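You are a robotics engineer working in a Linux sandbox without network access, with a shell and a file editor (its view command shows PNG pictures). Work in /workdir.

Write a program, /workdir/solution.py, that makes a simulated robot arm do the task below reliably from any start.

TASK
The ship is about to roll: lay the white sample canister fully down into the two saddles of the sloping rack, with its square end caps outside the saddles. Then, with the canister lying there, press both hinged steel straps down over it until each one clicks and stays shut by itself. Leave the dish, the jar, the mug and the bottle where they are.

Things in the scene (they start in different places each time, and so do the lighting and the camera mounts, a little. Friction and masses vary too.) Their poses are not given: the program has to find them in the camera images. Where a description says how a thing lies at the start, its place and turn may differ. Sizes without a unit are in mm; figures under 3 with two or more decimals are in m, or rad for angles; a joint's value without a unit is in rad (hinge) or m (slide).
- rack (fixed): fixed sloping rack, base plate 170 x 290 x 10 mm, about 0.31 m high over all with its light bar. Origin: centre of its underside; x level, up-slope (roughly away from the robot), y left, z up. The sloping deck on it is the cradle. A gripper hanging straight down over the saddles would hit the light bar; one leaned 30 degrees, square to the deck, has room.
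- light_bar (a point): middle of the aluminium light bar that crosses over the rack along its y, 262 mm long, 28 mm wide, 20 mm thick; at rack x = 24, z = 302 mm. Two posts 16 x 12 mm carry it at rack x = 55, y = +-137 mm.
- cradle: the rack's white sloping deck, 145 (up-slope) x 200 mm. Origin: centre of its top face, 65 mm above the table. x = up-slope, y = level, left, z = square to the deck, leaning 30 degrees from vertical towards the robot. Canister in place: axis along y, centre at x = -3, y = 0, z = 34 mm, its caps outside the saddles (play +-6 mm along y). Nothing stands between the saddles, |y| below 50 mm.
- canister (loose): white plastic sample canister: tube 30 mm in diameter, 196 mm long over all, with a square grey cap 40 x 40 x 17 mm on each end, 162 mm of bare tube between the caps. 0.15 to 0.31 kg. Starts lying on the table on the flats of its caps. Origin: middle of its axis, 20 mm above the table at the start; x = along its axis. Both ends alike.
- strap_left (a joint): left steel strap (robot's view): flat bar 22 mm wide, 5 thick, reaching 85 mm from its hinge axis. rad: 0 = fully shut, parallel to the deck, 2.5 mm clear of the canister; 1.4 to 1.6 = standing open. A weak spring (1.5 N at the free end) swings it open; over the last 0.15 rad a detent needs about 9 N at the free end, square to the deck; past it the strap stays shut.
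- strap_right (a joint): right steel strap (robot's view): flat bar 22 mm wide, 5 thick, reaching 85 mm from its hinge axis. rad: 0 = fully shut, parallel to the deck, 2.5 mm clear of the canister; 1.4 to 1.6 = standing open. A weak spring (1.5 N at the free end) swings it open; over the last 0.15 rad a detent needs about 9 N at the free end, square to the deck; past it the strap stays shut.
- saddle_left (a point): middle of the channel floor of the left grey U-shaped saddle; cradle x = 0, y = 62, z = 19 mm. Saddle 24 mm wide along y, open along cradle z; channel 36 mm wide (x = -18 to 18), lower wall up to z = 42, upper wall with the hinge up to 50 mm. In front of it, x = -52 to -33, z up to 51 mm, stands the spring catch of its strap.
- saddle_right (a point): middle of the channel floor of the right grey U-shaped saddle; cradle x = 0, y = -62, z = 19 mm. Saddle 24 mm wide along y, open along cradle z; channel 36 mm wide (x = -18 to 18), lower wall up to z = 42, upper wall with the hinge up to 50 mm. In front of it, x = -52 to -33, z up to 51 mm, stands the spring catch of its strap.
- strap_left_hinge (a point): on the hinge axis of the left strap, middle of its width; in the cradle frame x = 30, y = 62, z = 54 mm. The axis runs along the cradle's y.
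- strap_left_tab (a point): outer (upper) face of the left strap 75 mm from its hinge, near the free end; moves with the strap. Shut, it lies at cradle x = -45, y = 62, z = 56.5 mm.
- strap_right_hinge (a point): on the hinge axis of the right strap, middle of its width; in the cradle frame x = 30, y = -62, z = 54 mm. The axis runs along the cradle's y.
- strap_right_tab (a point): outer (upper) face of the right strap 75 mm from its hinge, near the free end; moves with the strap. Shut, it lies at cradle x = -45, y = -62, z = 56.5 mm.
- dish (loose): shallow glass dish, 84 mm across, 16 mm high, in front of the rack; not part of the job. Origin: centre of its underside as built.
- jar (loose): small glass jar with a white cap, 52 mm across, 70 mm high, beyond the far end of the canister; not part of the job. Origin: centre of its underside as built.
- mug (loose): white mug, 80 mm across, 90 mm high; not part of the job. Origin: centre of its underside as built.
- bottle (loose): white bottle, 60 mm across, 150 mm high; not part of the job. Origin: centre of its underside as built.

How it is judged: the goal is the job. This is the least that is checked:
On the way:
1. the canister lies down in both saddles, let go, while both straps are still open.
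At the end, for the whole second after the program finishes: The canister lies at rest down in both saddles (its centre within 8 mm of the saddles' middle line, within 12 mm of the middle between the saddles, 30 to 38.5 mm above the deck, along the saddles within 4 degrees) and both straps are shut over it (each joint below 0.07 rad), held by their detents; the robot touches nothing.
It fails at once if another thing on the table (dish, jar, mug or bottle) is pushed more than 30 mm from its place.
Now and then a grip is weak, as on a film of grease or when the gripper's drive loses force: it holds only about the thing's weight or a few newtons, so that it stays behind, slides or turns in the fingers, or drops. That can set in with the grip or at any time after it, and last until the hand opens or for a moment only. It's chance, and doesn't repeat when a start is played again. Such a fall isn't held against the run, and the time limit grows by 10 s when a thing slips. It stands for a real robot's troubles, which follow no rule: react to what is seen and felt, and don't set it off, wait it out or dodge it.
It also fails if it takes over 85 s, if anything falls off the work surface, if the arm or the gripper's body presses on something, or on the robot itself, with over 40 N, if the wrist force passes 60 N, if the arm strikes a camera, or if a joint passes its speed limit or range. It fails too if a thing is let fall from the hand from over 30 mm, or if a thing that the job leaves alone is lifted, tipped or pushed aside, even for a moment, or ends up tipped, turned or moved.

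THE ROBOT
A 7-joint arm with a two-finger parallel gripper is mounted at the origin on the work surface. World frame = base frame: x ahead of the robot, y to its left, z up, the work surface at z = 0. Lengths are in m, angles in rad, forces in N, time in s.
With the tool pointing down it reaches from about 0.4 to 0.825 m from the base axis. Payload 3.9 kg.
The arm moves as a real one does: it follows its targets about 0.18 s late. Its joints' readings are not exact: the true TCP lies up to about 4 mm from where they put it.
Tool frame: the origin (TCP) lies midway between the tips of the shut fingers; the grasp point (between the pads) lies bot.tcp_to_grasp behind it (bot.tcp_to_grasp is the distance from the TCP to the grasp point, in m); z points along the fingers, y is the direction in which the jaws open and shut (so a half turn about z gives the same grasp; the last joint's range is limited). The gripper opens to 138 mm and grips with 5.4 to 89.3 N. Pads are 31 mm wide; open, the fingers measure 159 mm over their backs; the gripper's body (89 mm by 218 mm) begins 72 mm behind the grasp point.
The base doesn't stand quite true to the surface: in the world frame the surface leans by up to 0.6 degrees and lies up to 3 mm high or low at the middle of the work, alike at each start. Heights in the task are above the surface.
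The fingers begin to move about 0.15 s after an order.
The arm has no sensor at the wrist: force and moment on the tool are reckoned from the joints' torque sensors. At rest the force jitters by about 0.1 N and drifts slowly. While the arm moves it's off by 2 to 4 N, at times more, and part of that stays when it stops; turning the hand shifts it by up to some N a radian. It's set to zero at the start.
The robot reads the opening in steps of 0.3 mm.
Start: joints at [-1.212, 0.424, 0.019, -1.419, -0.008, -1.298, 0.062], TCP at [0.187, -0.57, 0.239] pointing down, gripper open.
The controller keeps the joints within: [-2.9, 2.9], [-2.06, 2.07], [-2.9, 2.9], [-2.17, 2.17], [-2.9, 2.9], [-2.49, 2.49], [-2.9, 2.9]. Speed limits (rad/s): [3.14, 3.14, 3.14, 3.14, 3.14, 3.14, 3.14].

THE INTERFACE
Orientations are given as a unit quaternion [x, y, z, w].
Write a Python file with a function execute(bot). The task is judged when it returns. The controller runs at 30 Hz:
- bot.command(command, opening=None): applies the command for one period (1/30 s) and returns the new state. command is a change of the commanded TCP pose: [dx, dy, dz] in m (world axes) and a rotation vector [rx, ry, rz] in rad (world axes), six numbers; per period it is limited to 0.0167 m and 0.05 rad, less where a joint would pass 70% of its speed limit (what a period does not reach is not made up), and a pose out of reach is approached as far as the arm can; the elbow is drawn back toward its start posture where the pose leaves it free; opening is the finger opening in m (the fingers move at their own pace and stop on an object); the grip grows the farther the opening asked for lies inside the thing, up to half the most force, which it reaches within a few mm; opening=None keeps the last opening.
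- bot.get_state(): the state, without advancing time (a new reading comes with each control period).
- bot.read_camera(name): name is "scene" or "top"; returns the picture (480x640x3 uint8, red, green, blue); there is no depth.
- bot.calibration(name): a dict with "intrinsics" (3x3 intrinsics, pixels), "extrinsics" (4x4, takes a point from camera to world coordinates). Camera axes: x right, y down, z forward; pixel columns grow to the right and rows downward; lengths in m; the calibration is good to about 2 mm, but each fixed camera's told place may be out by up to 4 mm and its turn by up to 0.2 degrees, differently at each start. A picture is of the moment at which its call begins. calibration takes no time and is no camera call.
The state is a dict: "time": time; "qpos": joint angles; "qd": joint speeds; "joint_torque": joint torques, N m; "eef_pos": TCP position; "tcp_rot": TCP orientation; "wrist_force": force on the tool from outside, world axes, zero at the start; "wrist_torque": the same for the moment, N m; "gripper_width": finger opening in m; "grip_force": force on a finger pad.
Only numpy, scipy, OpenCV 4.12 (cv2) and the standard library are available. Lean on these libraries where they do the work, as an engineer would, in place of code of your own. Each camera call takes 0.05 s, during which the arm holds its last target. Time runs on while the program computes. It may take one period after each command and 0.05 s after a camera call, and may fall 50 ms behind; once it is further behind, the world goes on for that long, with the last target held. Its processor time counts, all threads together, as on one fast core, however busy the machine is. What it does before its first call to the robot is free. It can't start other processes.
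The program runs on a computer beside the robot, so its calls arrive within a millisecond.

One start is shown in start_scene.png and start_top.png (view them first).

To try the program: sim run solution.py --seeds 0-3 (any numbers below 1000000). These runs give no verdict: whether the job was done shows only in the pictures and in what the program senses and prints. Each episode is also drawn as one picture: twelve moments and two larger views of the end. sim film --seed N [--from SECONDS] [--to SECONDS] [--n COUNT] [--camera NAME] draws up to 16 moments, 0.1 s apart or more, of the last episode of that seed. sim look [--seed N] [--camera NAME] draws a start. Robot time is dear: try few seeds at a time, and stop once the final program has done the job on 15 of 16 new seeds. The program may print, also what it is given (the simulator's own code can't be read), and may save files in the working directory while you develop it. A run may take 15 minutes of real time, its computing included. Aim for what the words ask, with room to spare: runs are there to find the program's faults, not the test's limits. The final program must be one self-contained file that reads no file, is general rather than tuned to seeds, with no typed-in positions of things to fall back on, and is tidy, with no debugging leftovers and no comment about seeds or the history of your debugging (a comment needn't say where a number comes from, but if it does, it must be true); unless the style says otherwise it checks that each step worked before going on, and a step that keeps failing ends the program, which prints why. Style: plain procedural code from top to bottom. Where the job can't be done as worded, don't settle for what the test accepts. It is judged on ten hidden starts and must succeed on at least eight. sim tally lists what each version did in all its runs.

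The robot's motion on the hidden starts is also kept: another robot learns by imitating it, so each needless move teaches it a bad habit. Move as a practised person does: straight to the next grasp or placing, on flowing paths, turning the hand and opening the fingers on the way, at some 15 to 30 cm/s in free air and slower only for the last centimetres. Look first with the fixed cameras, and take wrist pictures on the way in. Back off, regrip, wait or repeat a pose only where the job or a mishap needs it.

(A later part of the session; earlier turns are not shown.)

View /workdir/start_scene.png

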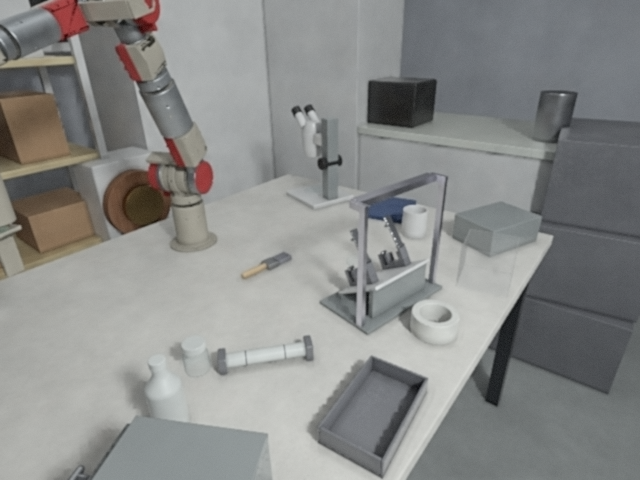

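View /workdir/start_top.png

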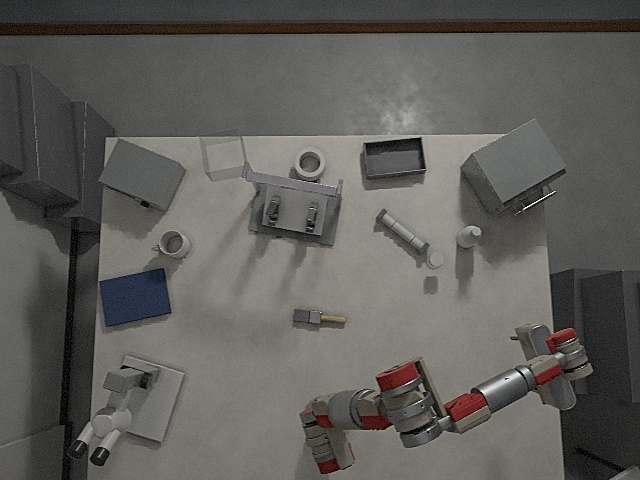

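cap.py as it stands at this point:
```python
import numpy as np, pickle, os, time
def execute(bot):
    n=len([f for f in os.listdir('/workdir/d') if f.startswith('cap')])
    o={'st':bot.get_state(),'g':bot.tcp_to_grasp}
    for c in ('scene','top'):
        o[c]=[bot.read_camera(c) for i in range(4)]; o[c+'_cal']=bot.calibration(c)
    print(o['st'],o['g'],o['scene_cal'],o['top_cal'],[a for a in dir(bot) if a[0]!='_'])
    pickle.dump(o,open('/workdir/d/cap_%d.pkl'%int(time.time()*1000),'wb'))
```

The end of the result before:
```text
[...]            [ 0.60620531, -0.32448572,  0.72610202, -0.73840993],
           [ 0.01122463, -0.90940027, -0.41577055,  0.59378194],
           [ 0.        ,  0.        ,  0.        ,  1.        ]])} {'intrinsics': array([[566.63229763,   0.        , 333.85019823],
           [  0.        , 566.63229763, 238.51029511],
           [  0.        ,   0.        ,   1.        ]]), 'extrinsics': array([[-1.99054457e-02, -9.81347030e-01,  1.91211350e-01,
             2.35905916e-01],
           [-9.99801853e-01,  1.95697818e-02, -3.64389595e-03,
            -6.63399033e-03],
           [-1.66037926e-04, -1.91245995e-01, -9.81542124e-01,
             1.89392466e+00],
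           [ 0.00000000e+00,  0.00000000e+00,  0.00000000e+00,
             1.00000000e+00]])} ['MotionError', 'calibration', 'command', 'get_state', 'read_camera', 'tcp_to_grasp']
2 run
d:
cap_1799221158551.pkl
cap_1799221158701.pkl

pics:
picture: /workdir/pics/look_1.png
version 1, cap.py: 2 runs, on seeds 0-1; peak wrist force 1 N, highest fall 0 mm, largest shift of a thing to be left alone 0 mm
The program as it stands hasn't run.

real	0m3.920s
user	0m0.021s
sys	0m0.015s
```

```bash
cd /workdir; sed -i '/print(/d' cap.py; sim run cap.py --seeds 2-11 | grep -c ran; cat > v.py <<'E'
import pickle,glob,cv2,numpy as np
D=[pickle.load(open(f,'rb')) for f in sorted(glob.glob('d/cap*'))]
if __name__=='__main__':
  for c in ('scene','top'):
    ims=[d[c][0] for d in D]
    cv2.imwrite(f'{c}_all.png',np.vstack([np.hstack(ims[i:i+3]) for i in range(0,12,3)])[...,::-1])
    print([np.std(d[c][0].astype(float)-d[c][1]) for d in D])
E
python3 v.py; ls pics
```

View /workdir/scene_all.png

View /workdir/top_all.png

```text
10
[np.float64(2.167938181646911), np.float64(1.9557979549105011), np.float64(2.058580744680993), np.float64(2.0106285971773823), np.float64(2.0619215857780326), np.float64(2.24358463546842), np.float64(1.9233111060784789), np.float64(1.976553501329622), np.float64(1.9869972970266), np.float64(2.115948838257789), np.float64(1.9397596174564424), np.float64(2.12363428556883)]
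[np.float64(5.018198972347717), np.float64(5.2096958312215875), np.float64(5.438491375451771), np.float64(5.131295992896741), np.float64(5.413287797098028), np.float64(5.473015502469975), np.float64(5.238155970138288), np.float64(5.309977339887148), np.float64(5.2420752596031805), np.float64(5.300592006874806), np.float64(5.253903964280774), np.float64(5.161987193170421)]
look_1.png
```

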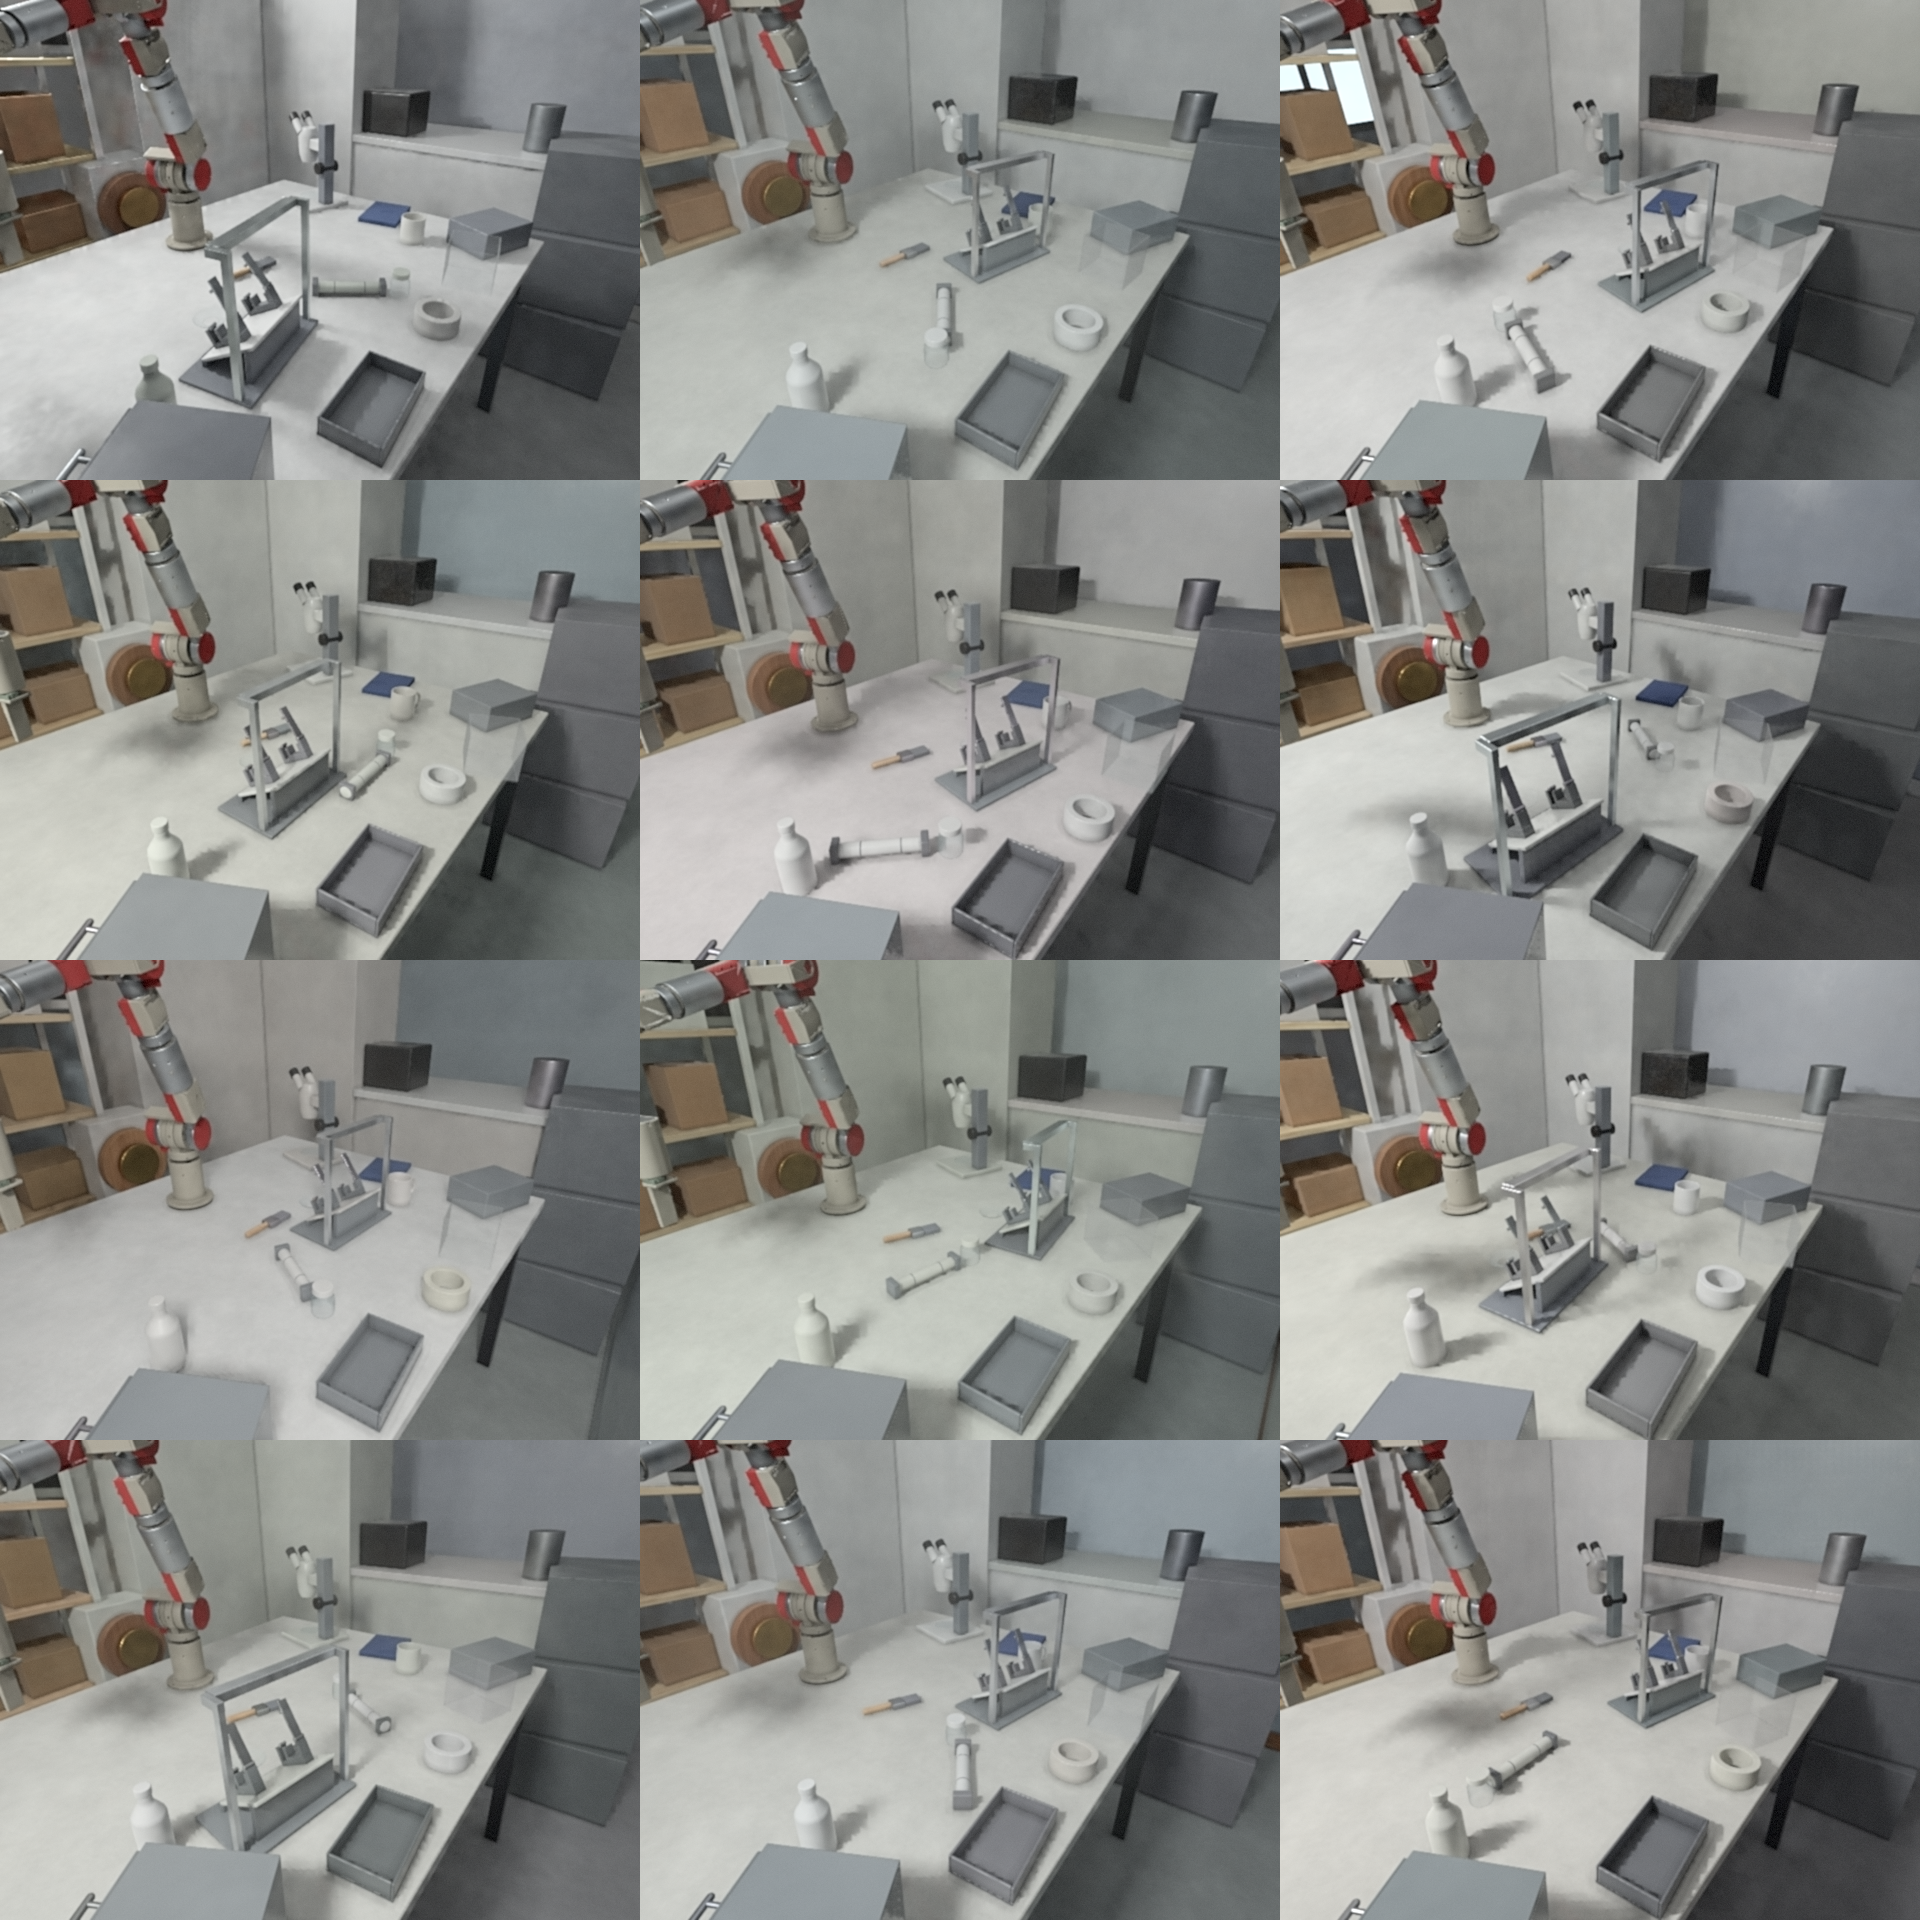

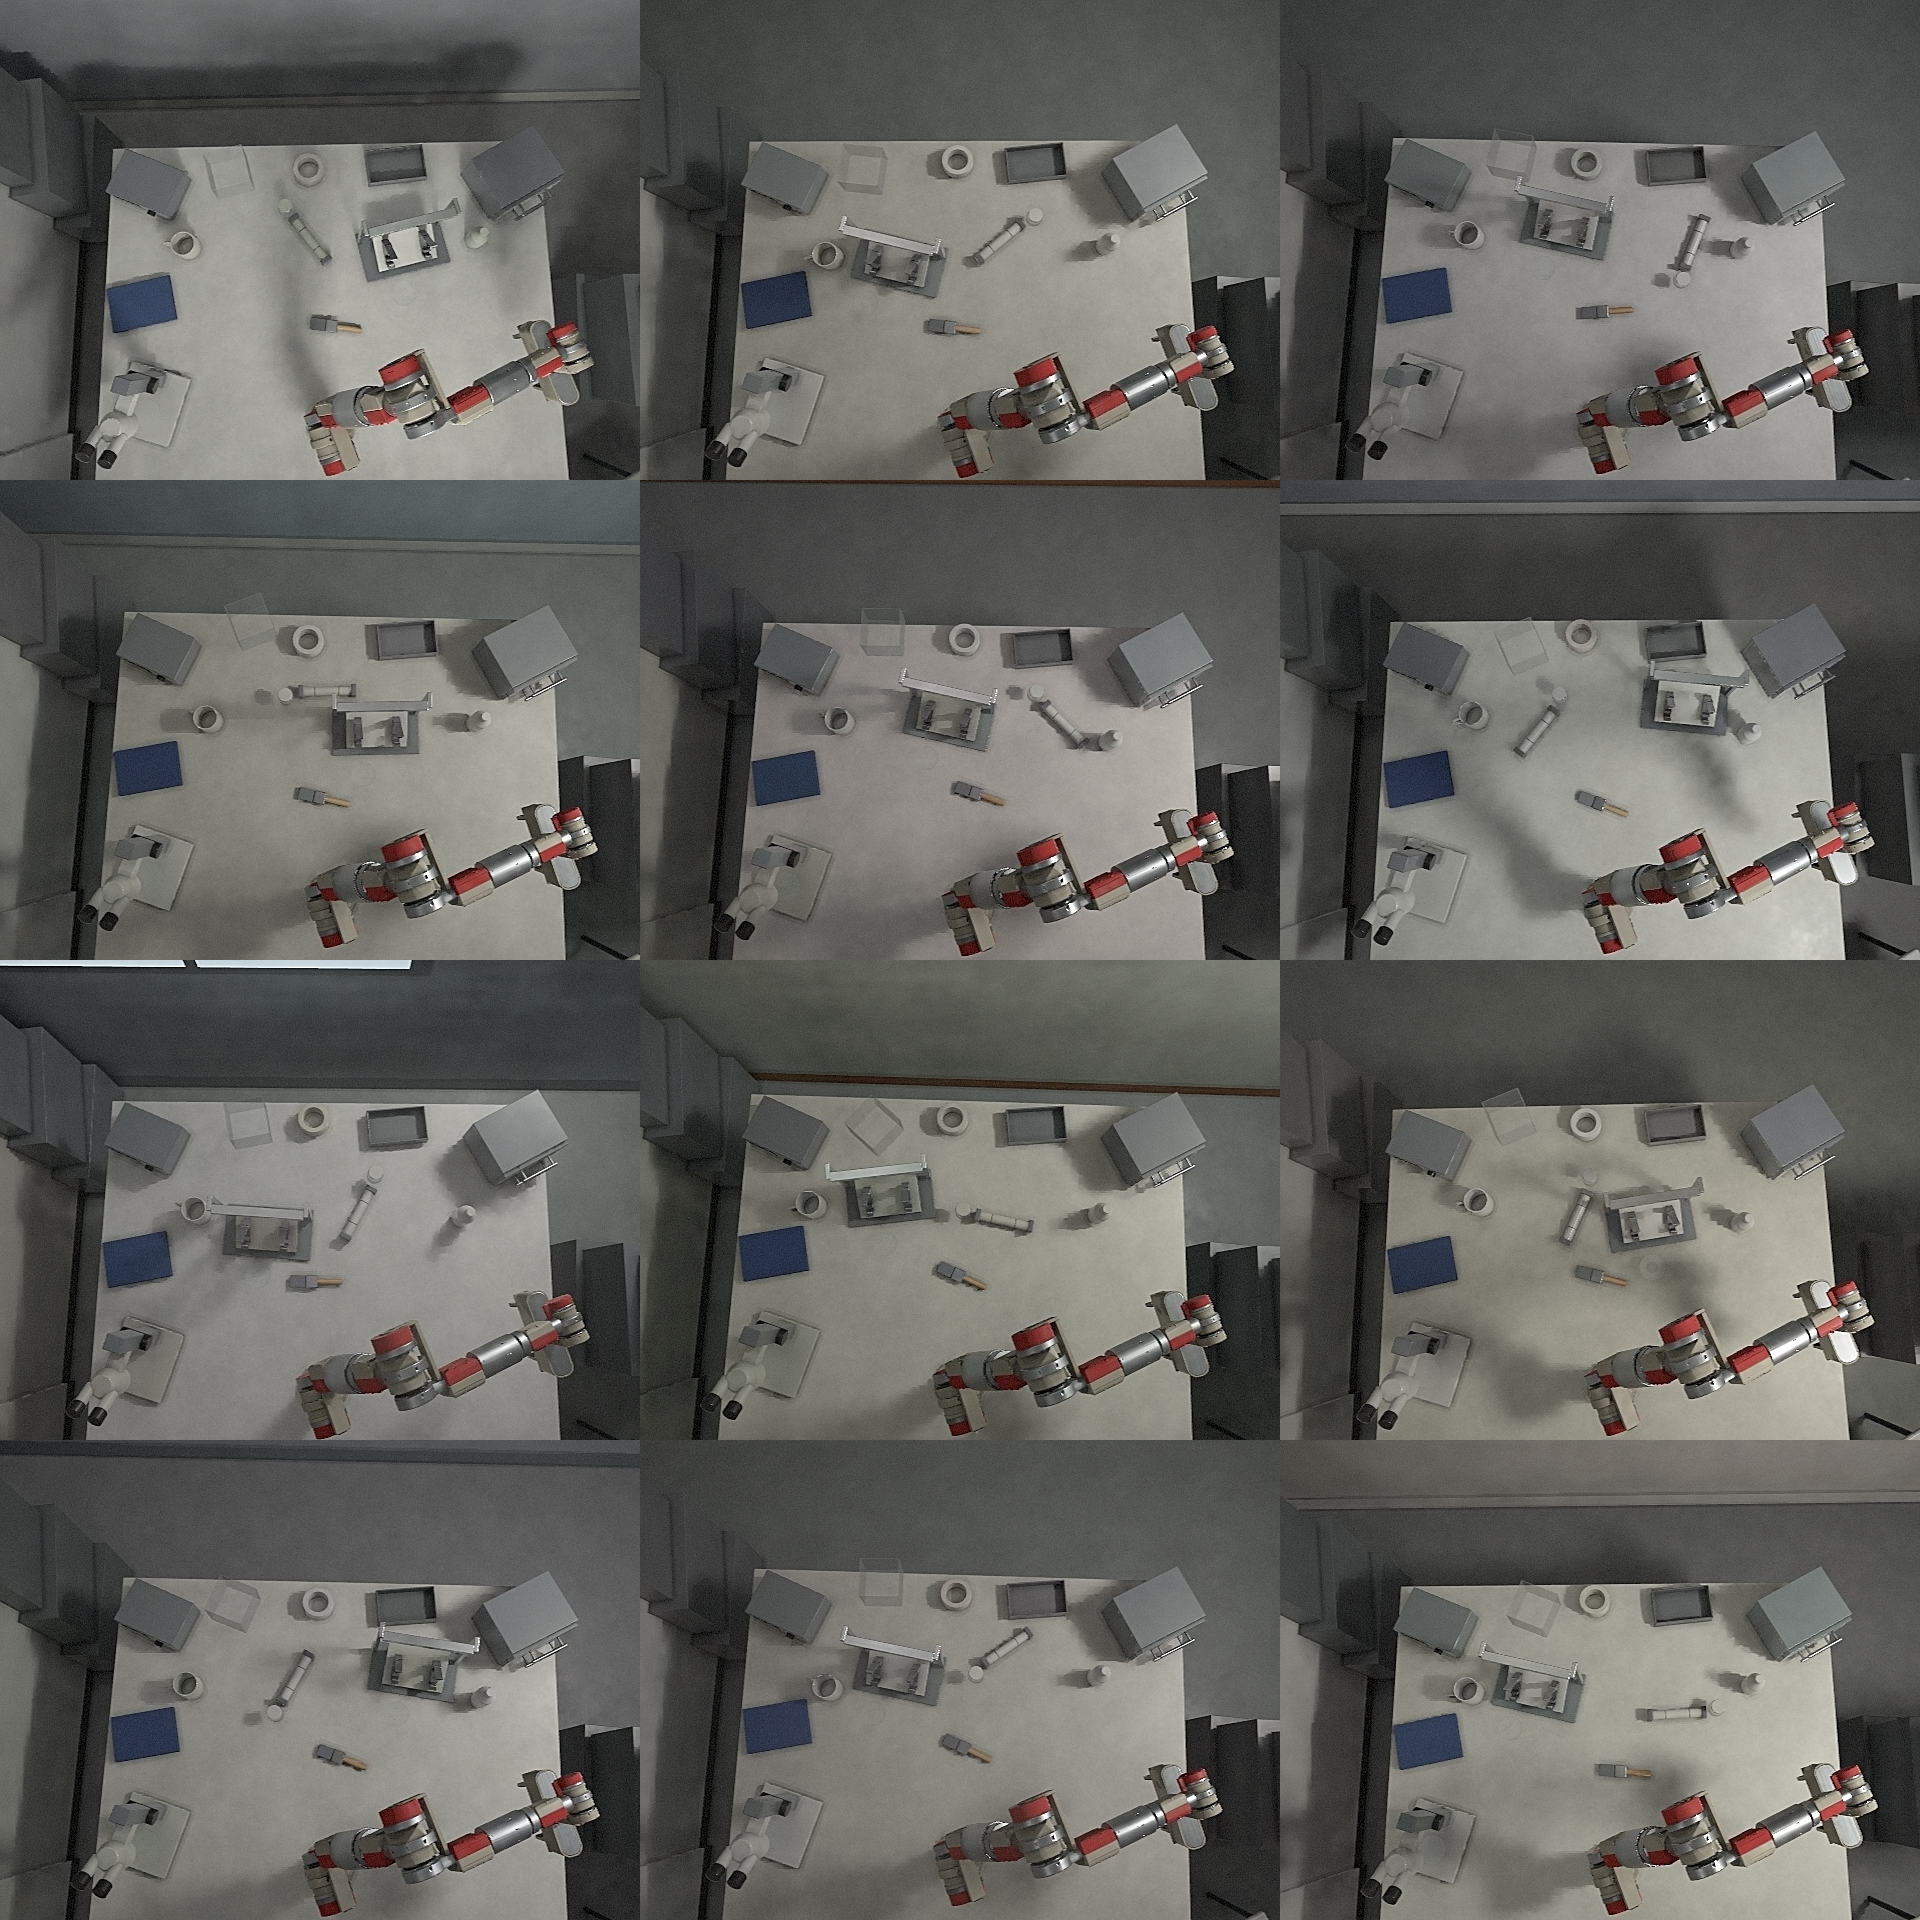

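```bash
cd /workdir; cat > z.py <<'E'
from v import *
def crop(i,c,x,y,w,h,s):
    im=np.mean(D[i][c],0).astype(np.uint8)
    return cv2.resize(im[y:y+h,x:x+w],None,fx=s,fy=s,interpolation=cv2.INTER_CUBIC)[...,::-1]
cv2.imwrite('a.png',np.vstack([np.hstack([crop(0,'scene',170,190,240,220,4),crop(5,'scene',170,205,240,220,4)]),np.hstack([crop(9,'scene',180,195,240,220,4),crop(4,'scene',180,165,240,220,4)])]))
cv2.imwrite('b.png',np.vstack([np.hstack([crop(0,'top',270,180,200,140,5),crop(3,'top',260,180,200,140,5)]),np.hstack([crop(8,'top',260,190,200,140,5),crop(4,'top',260,180,200,140,5)])]))
E
python3 z.py
```

View /workdir/a.png

View /workdir/b.png

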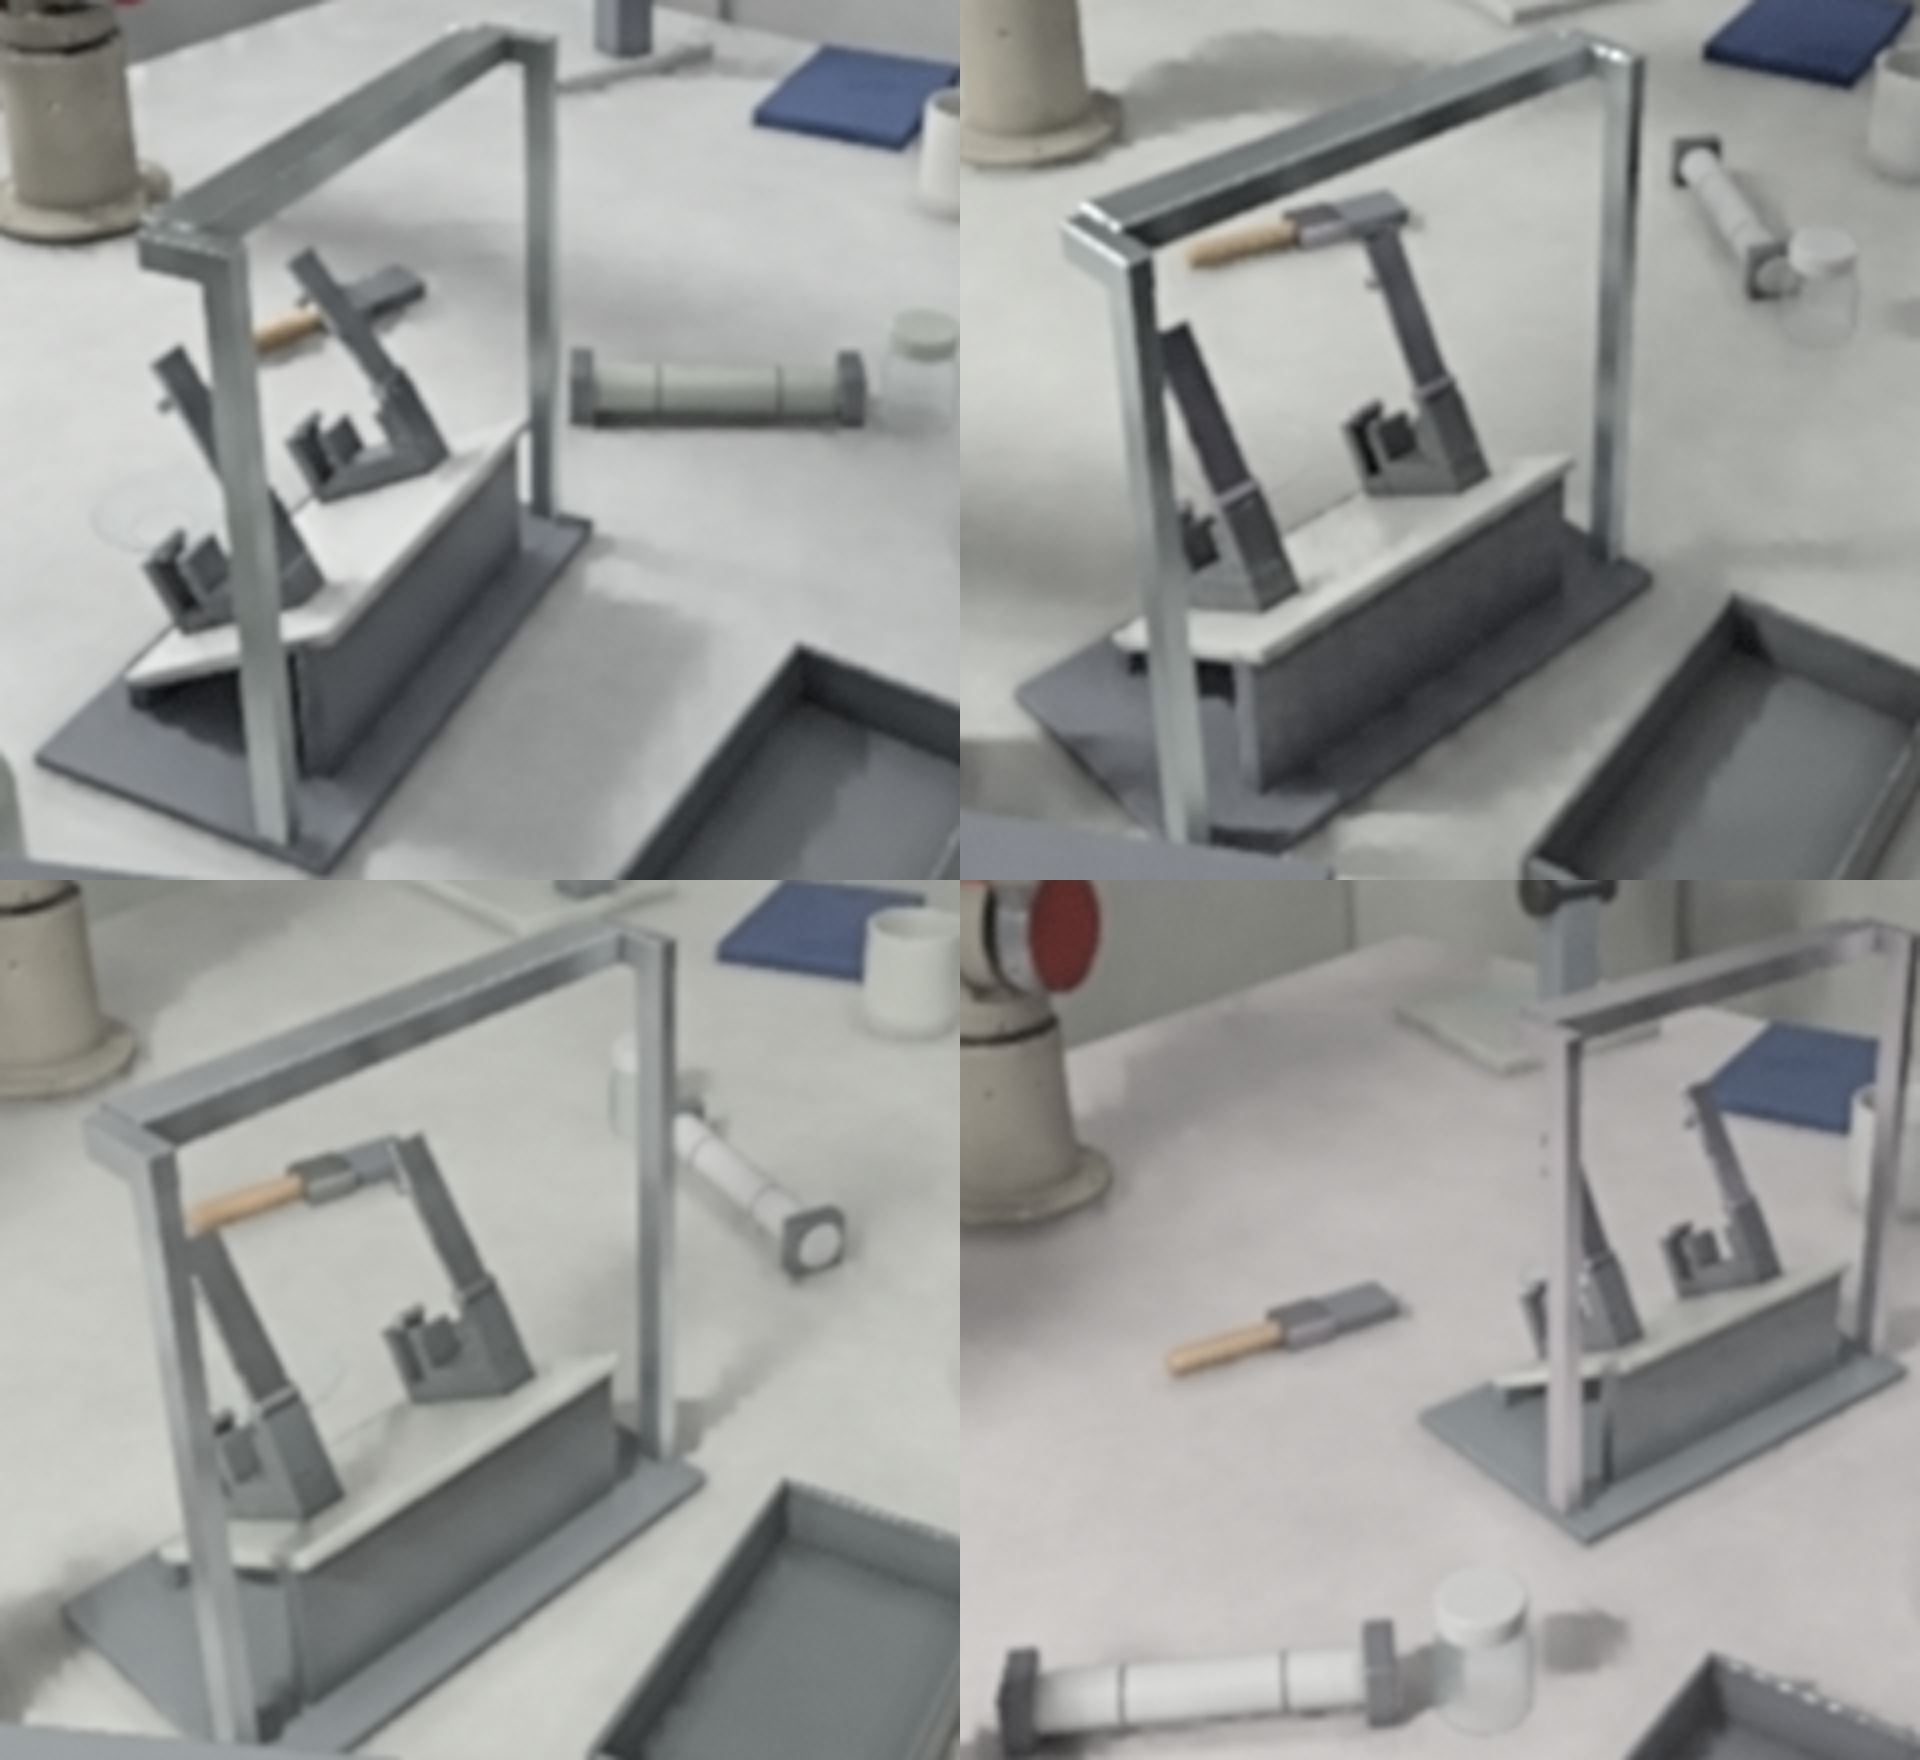

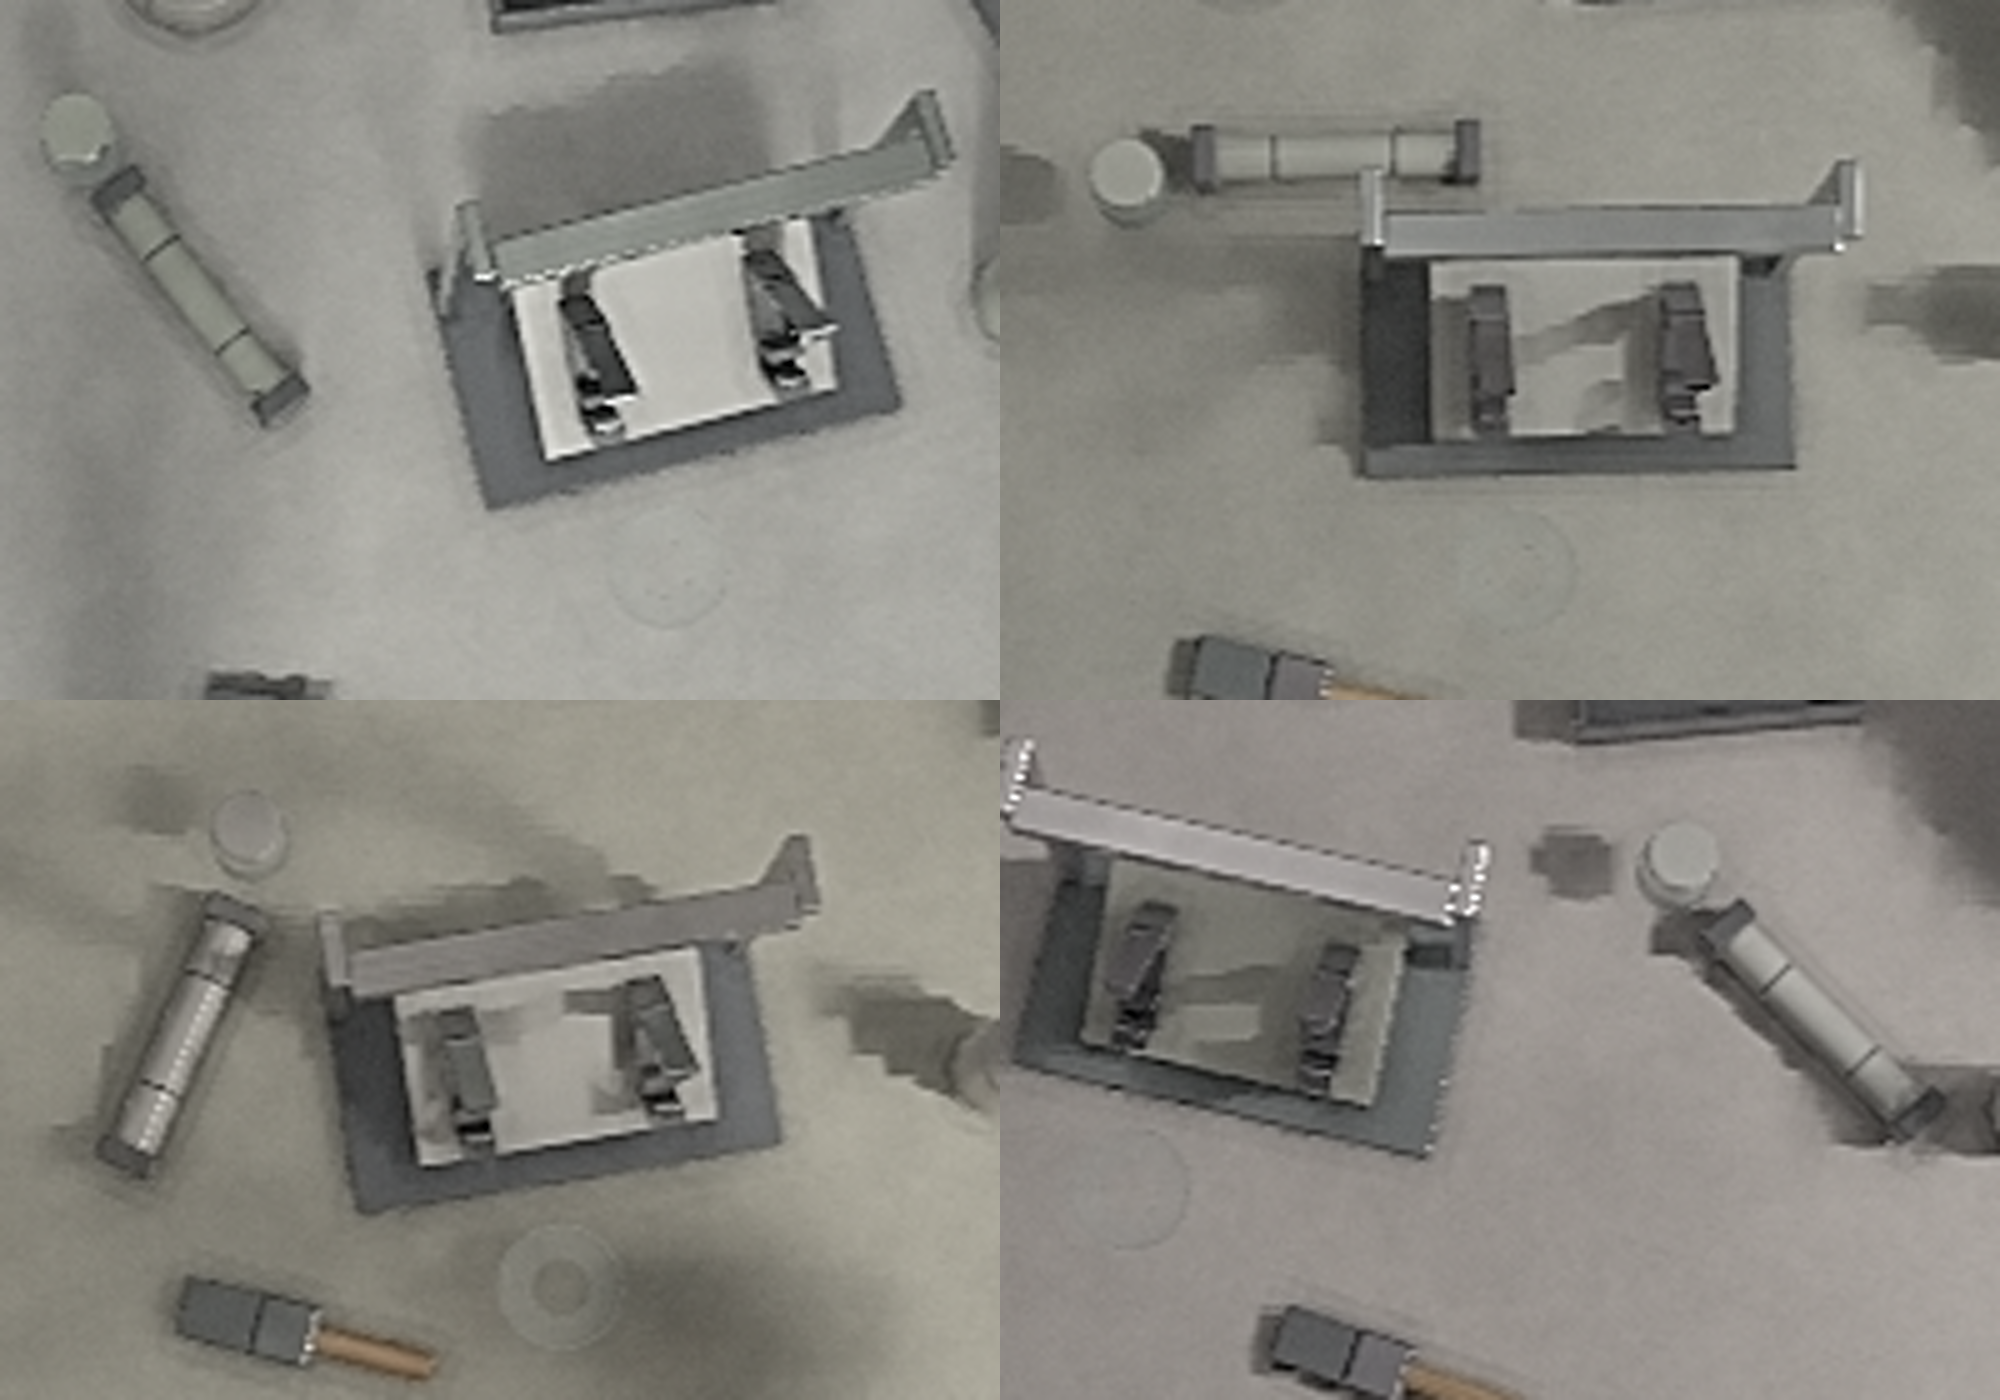

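```bash
cd /workdir; cat > per.py <<'E'
import numpy as np, cv2, itertools
from scipy.spatial.transform import Rotation as Rot
from scipy.optimize import least_squares
cv2.setNumThreads(1)
def pose(p=(0,0,0), r=(0,0,0)):
    T=np.eye(4); T[:3,:3]=cv2.Rodrigues(np.array(r,float))[0]; T[:3,3]=p; return T
def apply(T,P): return np.asarray(P)@T[:3,:3].T+T[:3,3]
def box(x,y,z,frame=np.eye(4)):
    lim=np.sort(np.array([x,y,z],float),axis=1)/1000
    return frame@pose(lim.mean(1)), (lim[:,1]-lim[:,0])/2
def project(cam,P):
    q=apply(cam['view'],P)@cam['K'].T
    return q[...,:2]/q[...,2:]
def mkcam(img,cal):
    return dict(img=img,K=cal['intrinsics'],view=np.linalg.inv(cal['extrinsics']),eye=cal['extrinsics'][:3,3])
def rect(cam,z,res,x=(.3,1.0),y=(-.6,.6)):
    X,Y=np.meshgrid(np.arange(*x,res),np.arange(*y,res),indexing='ij')
    uv=project(cam,np.stack([X,Y,X*0+z],-1)).astype(np.float32)
    return cv2.remap(cam['img'],uv[...,0],uv[...,1],cv2.INTER_CUBIC),X,Y
def rackboxes(cx=0):
    C=pose((cx,0,.065),(0,-np.pi/6,0))
    B=[box((-85,85),(-145,145),(0,10)),box((10,38),(-131,131),(292,312)),box((-72.5,72.5),(-100,100),(-6,0),C)]
    for s in (1,-1):
        B+=[box((47,63),(s*131,s*143),(10,310)),box((-26,36),(s*50,s*74),(0,19),C),box((18,36),(s*50,s*74),(19,50),C),box((-26,-18),(s*50,s*74),(19,42),C),box((-52,-33),(s*50,s*74),(0,51),C)]
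    return B
def edges(b):
    T,h=b; E=[]
    for a in range(3):
        for s in itertools.product((-1,1),repeat=2):
            c=np.insert(np.array(s,float),a,0)*h; d=np.eye(3)[a]*h
            E.append(apply(T,[c-d,c+d]))
    return E
E
cat > t1.py <<'E'
from v import *; from per import *
out=[]
for i,guess in ((0,None),(9,None)):
    d=D[i]; cams=[mkcam(np.mean(d[c],0).astype(np.uint8),d[c+'_cal']) for c in ('scene','top')]
    # hand-picked plate corners (top face) in the scene camera
    px={0:[(170+37/4,190+760/4),(170+330/4,190+865/4),(170+592/4,190+522/4)],9:[(180+62/4,195+(1612-880)/4),None,(180+705/4,195+(1470-880)/4)]}[i]
    P=np.array([(-.085,-.145,.01),(.085,-.145,.01),(.085,.145,.01)])
    ok=[k for k in range(3) if px[k]]
    f=lambda p:(project(cams[0],apply(pose((p[0],p[1],0),(0,0,p[2])),P[ok]))+.5-np.array([px[k] for k in ok])).ravel()
    r=least_squares(f,[.6,-.2,0]); print(r.x,r.fun); T=pose((*r.x[:2],0),(0,0,r.x[2]))
    row=[]
    for cam,s,w in zip(cams,(4,8),(120,60)):
        c=project(cam,apply(T,[0,0,.15])).astype(int)-w
        im=cv2.resize(cam['img'][c[1]:c[1]+2*w,c[0]:c[0]+2*w],None,fx=s,fy=s,interpolation=cv2.INTER_CUBIC).copy()
        for b in rackboxes():
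            for e in edges(b):
                u=((project(cam,apply(T,e))-c+.5)*s).astype(int); cv2.line(im,tuple(u[0]),tuple(u[1]),(255,0,0),1)
        row.append(im)
    out.append(np.hstack(row))
cv2.imwrite('a.png',np.vstack(out)[...,::-1])
E
python3 t1.py
```

View /workdir/a.png

```text
[ 0.57564818 -0.25685822  0.243158  ] [-1.69122403 -0.90383038  0.89209643  1.29698988  0.90524463 -1.72862038]
[ 0.63700663 -0.26636653 -0.11161124] [-0.80153644  0.02512199  0.87387052 -0.50989466]
```

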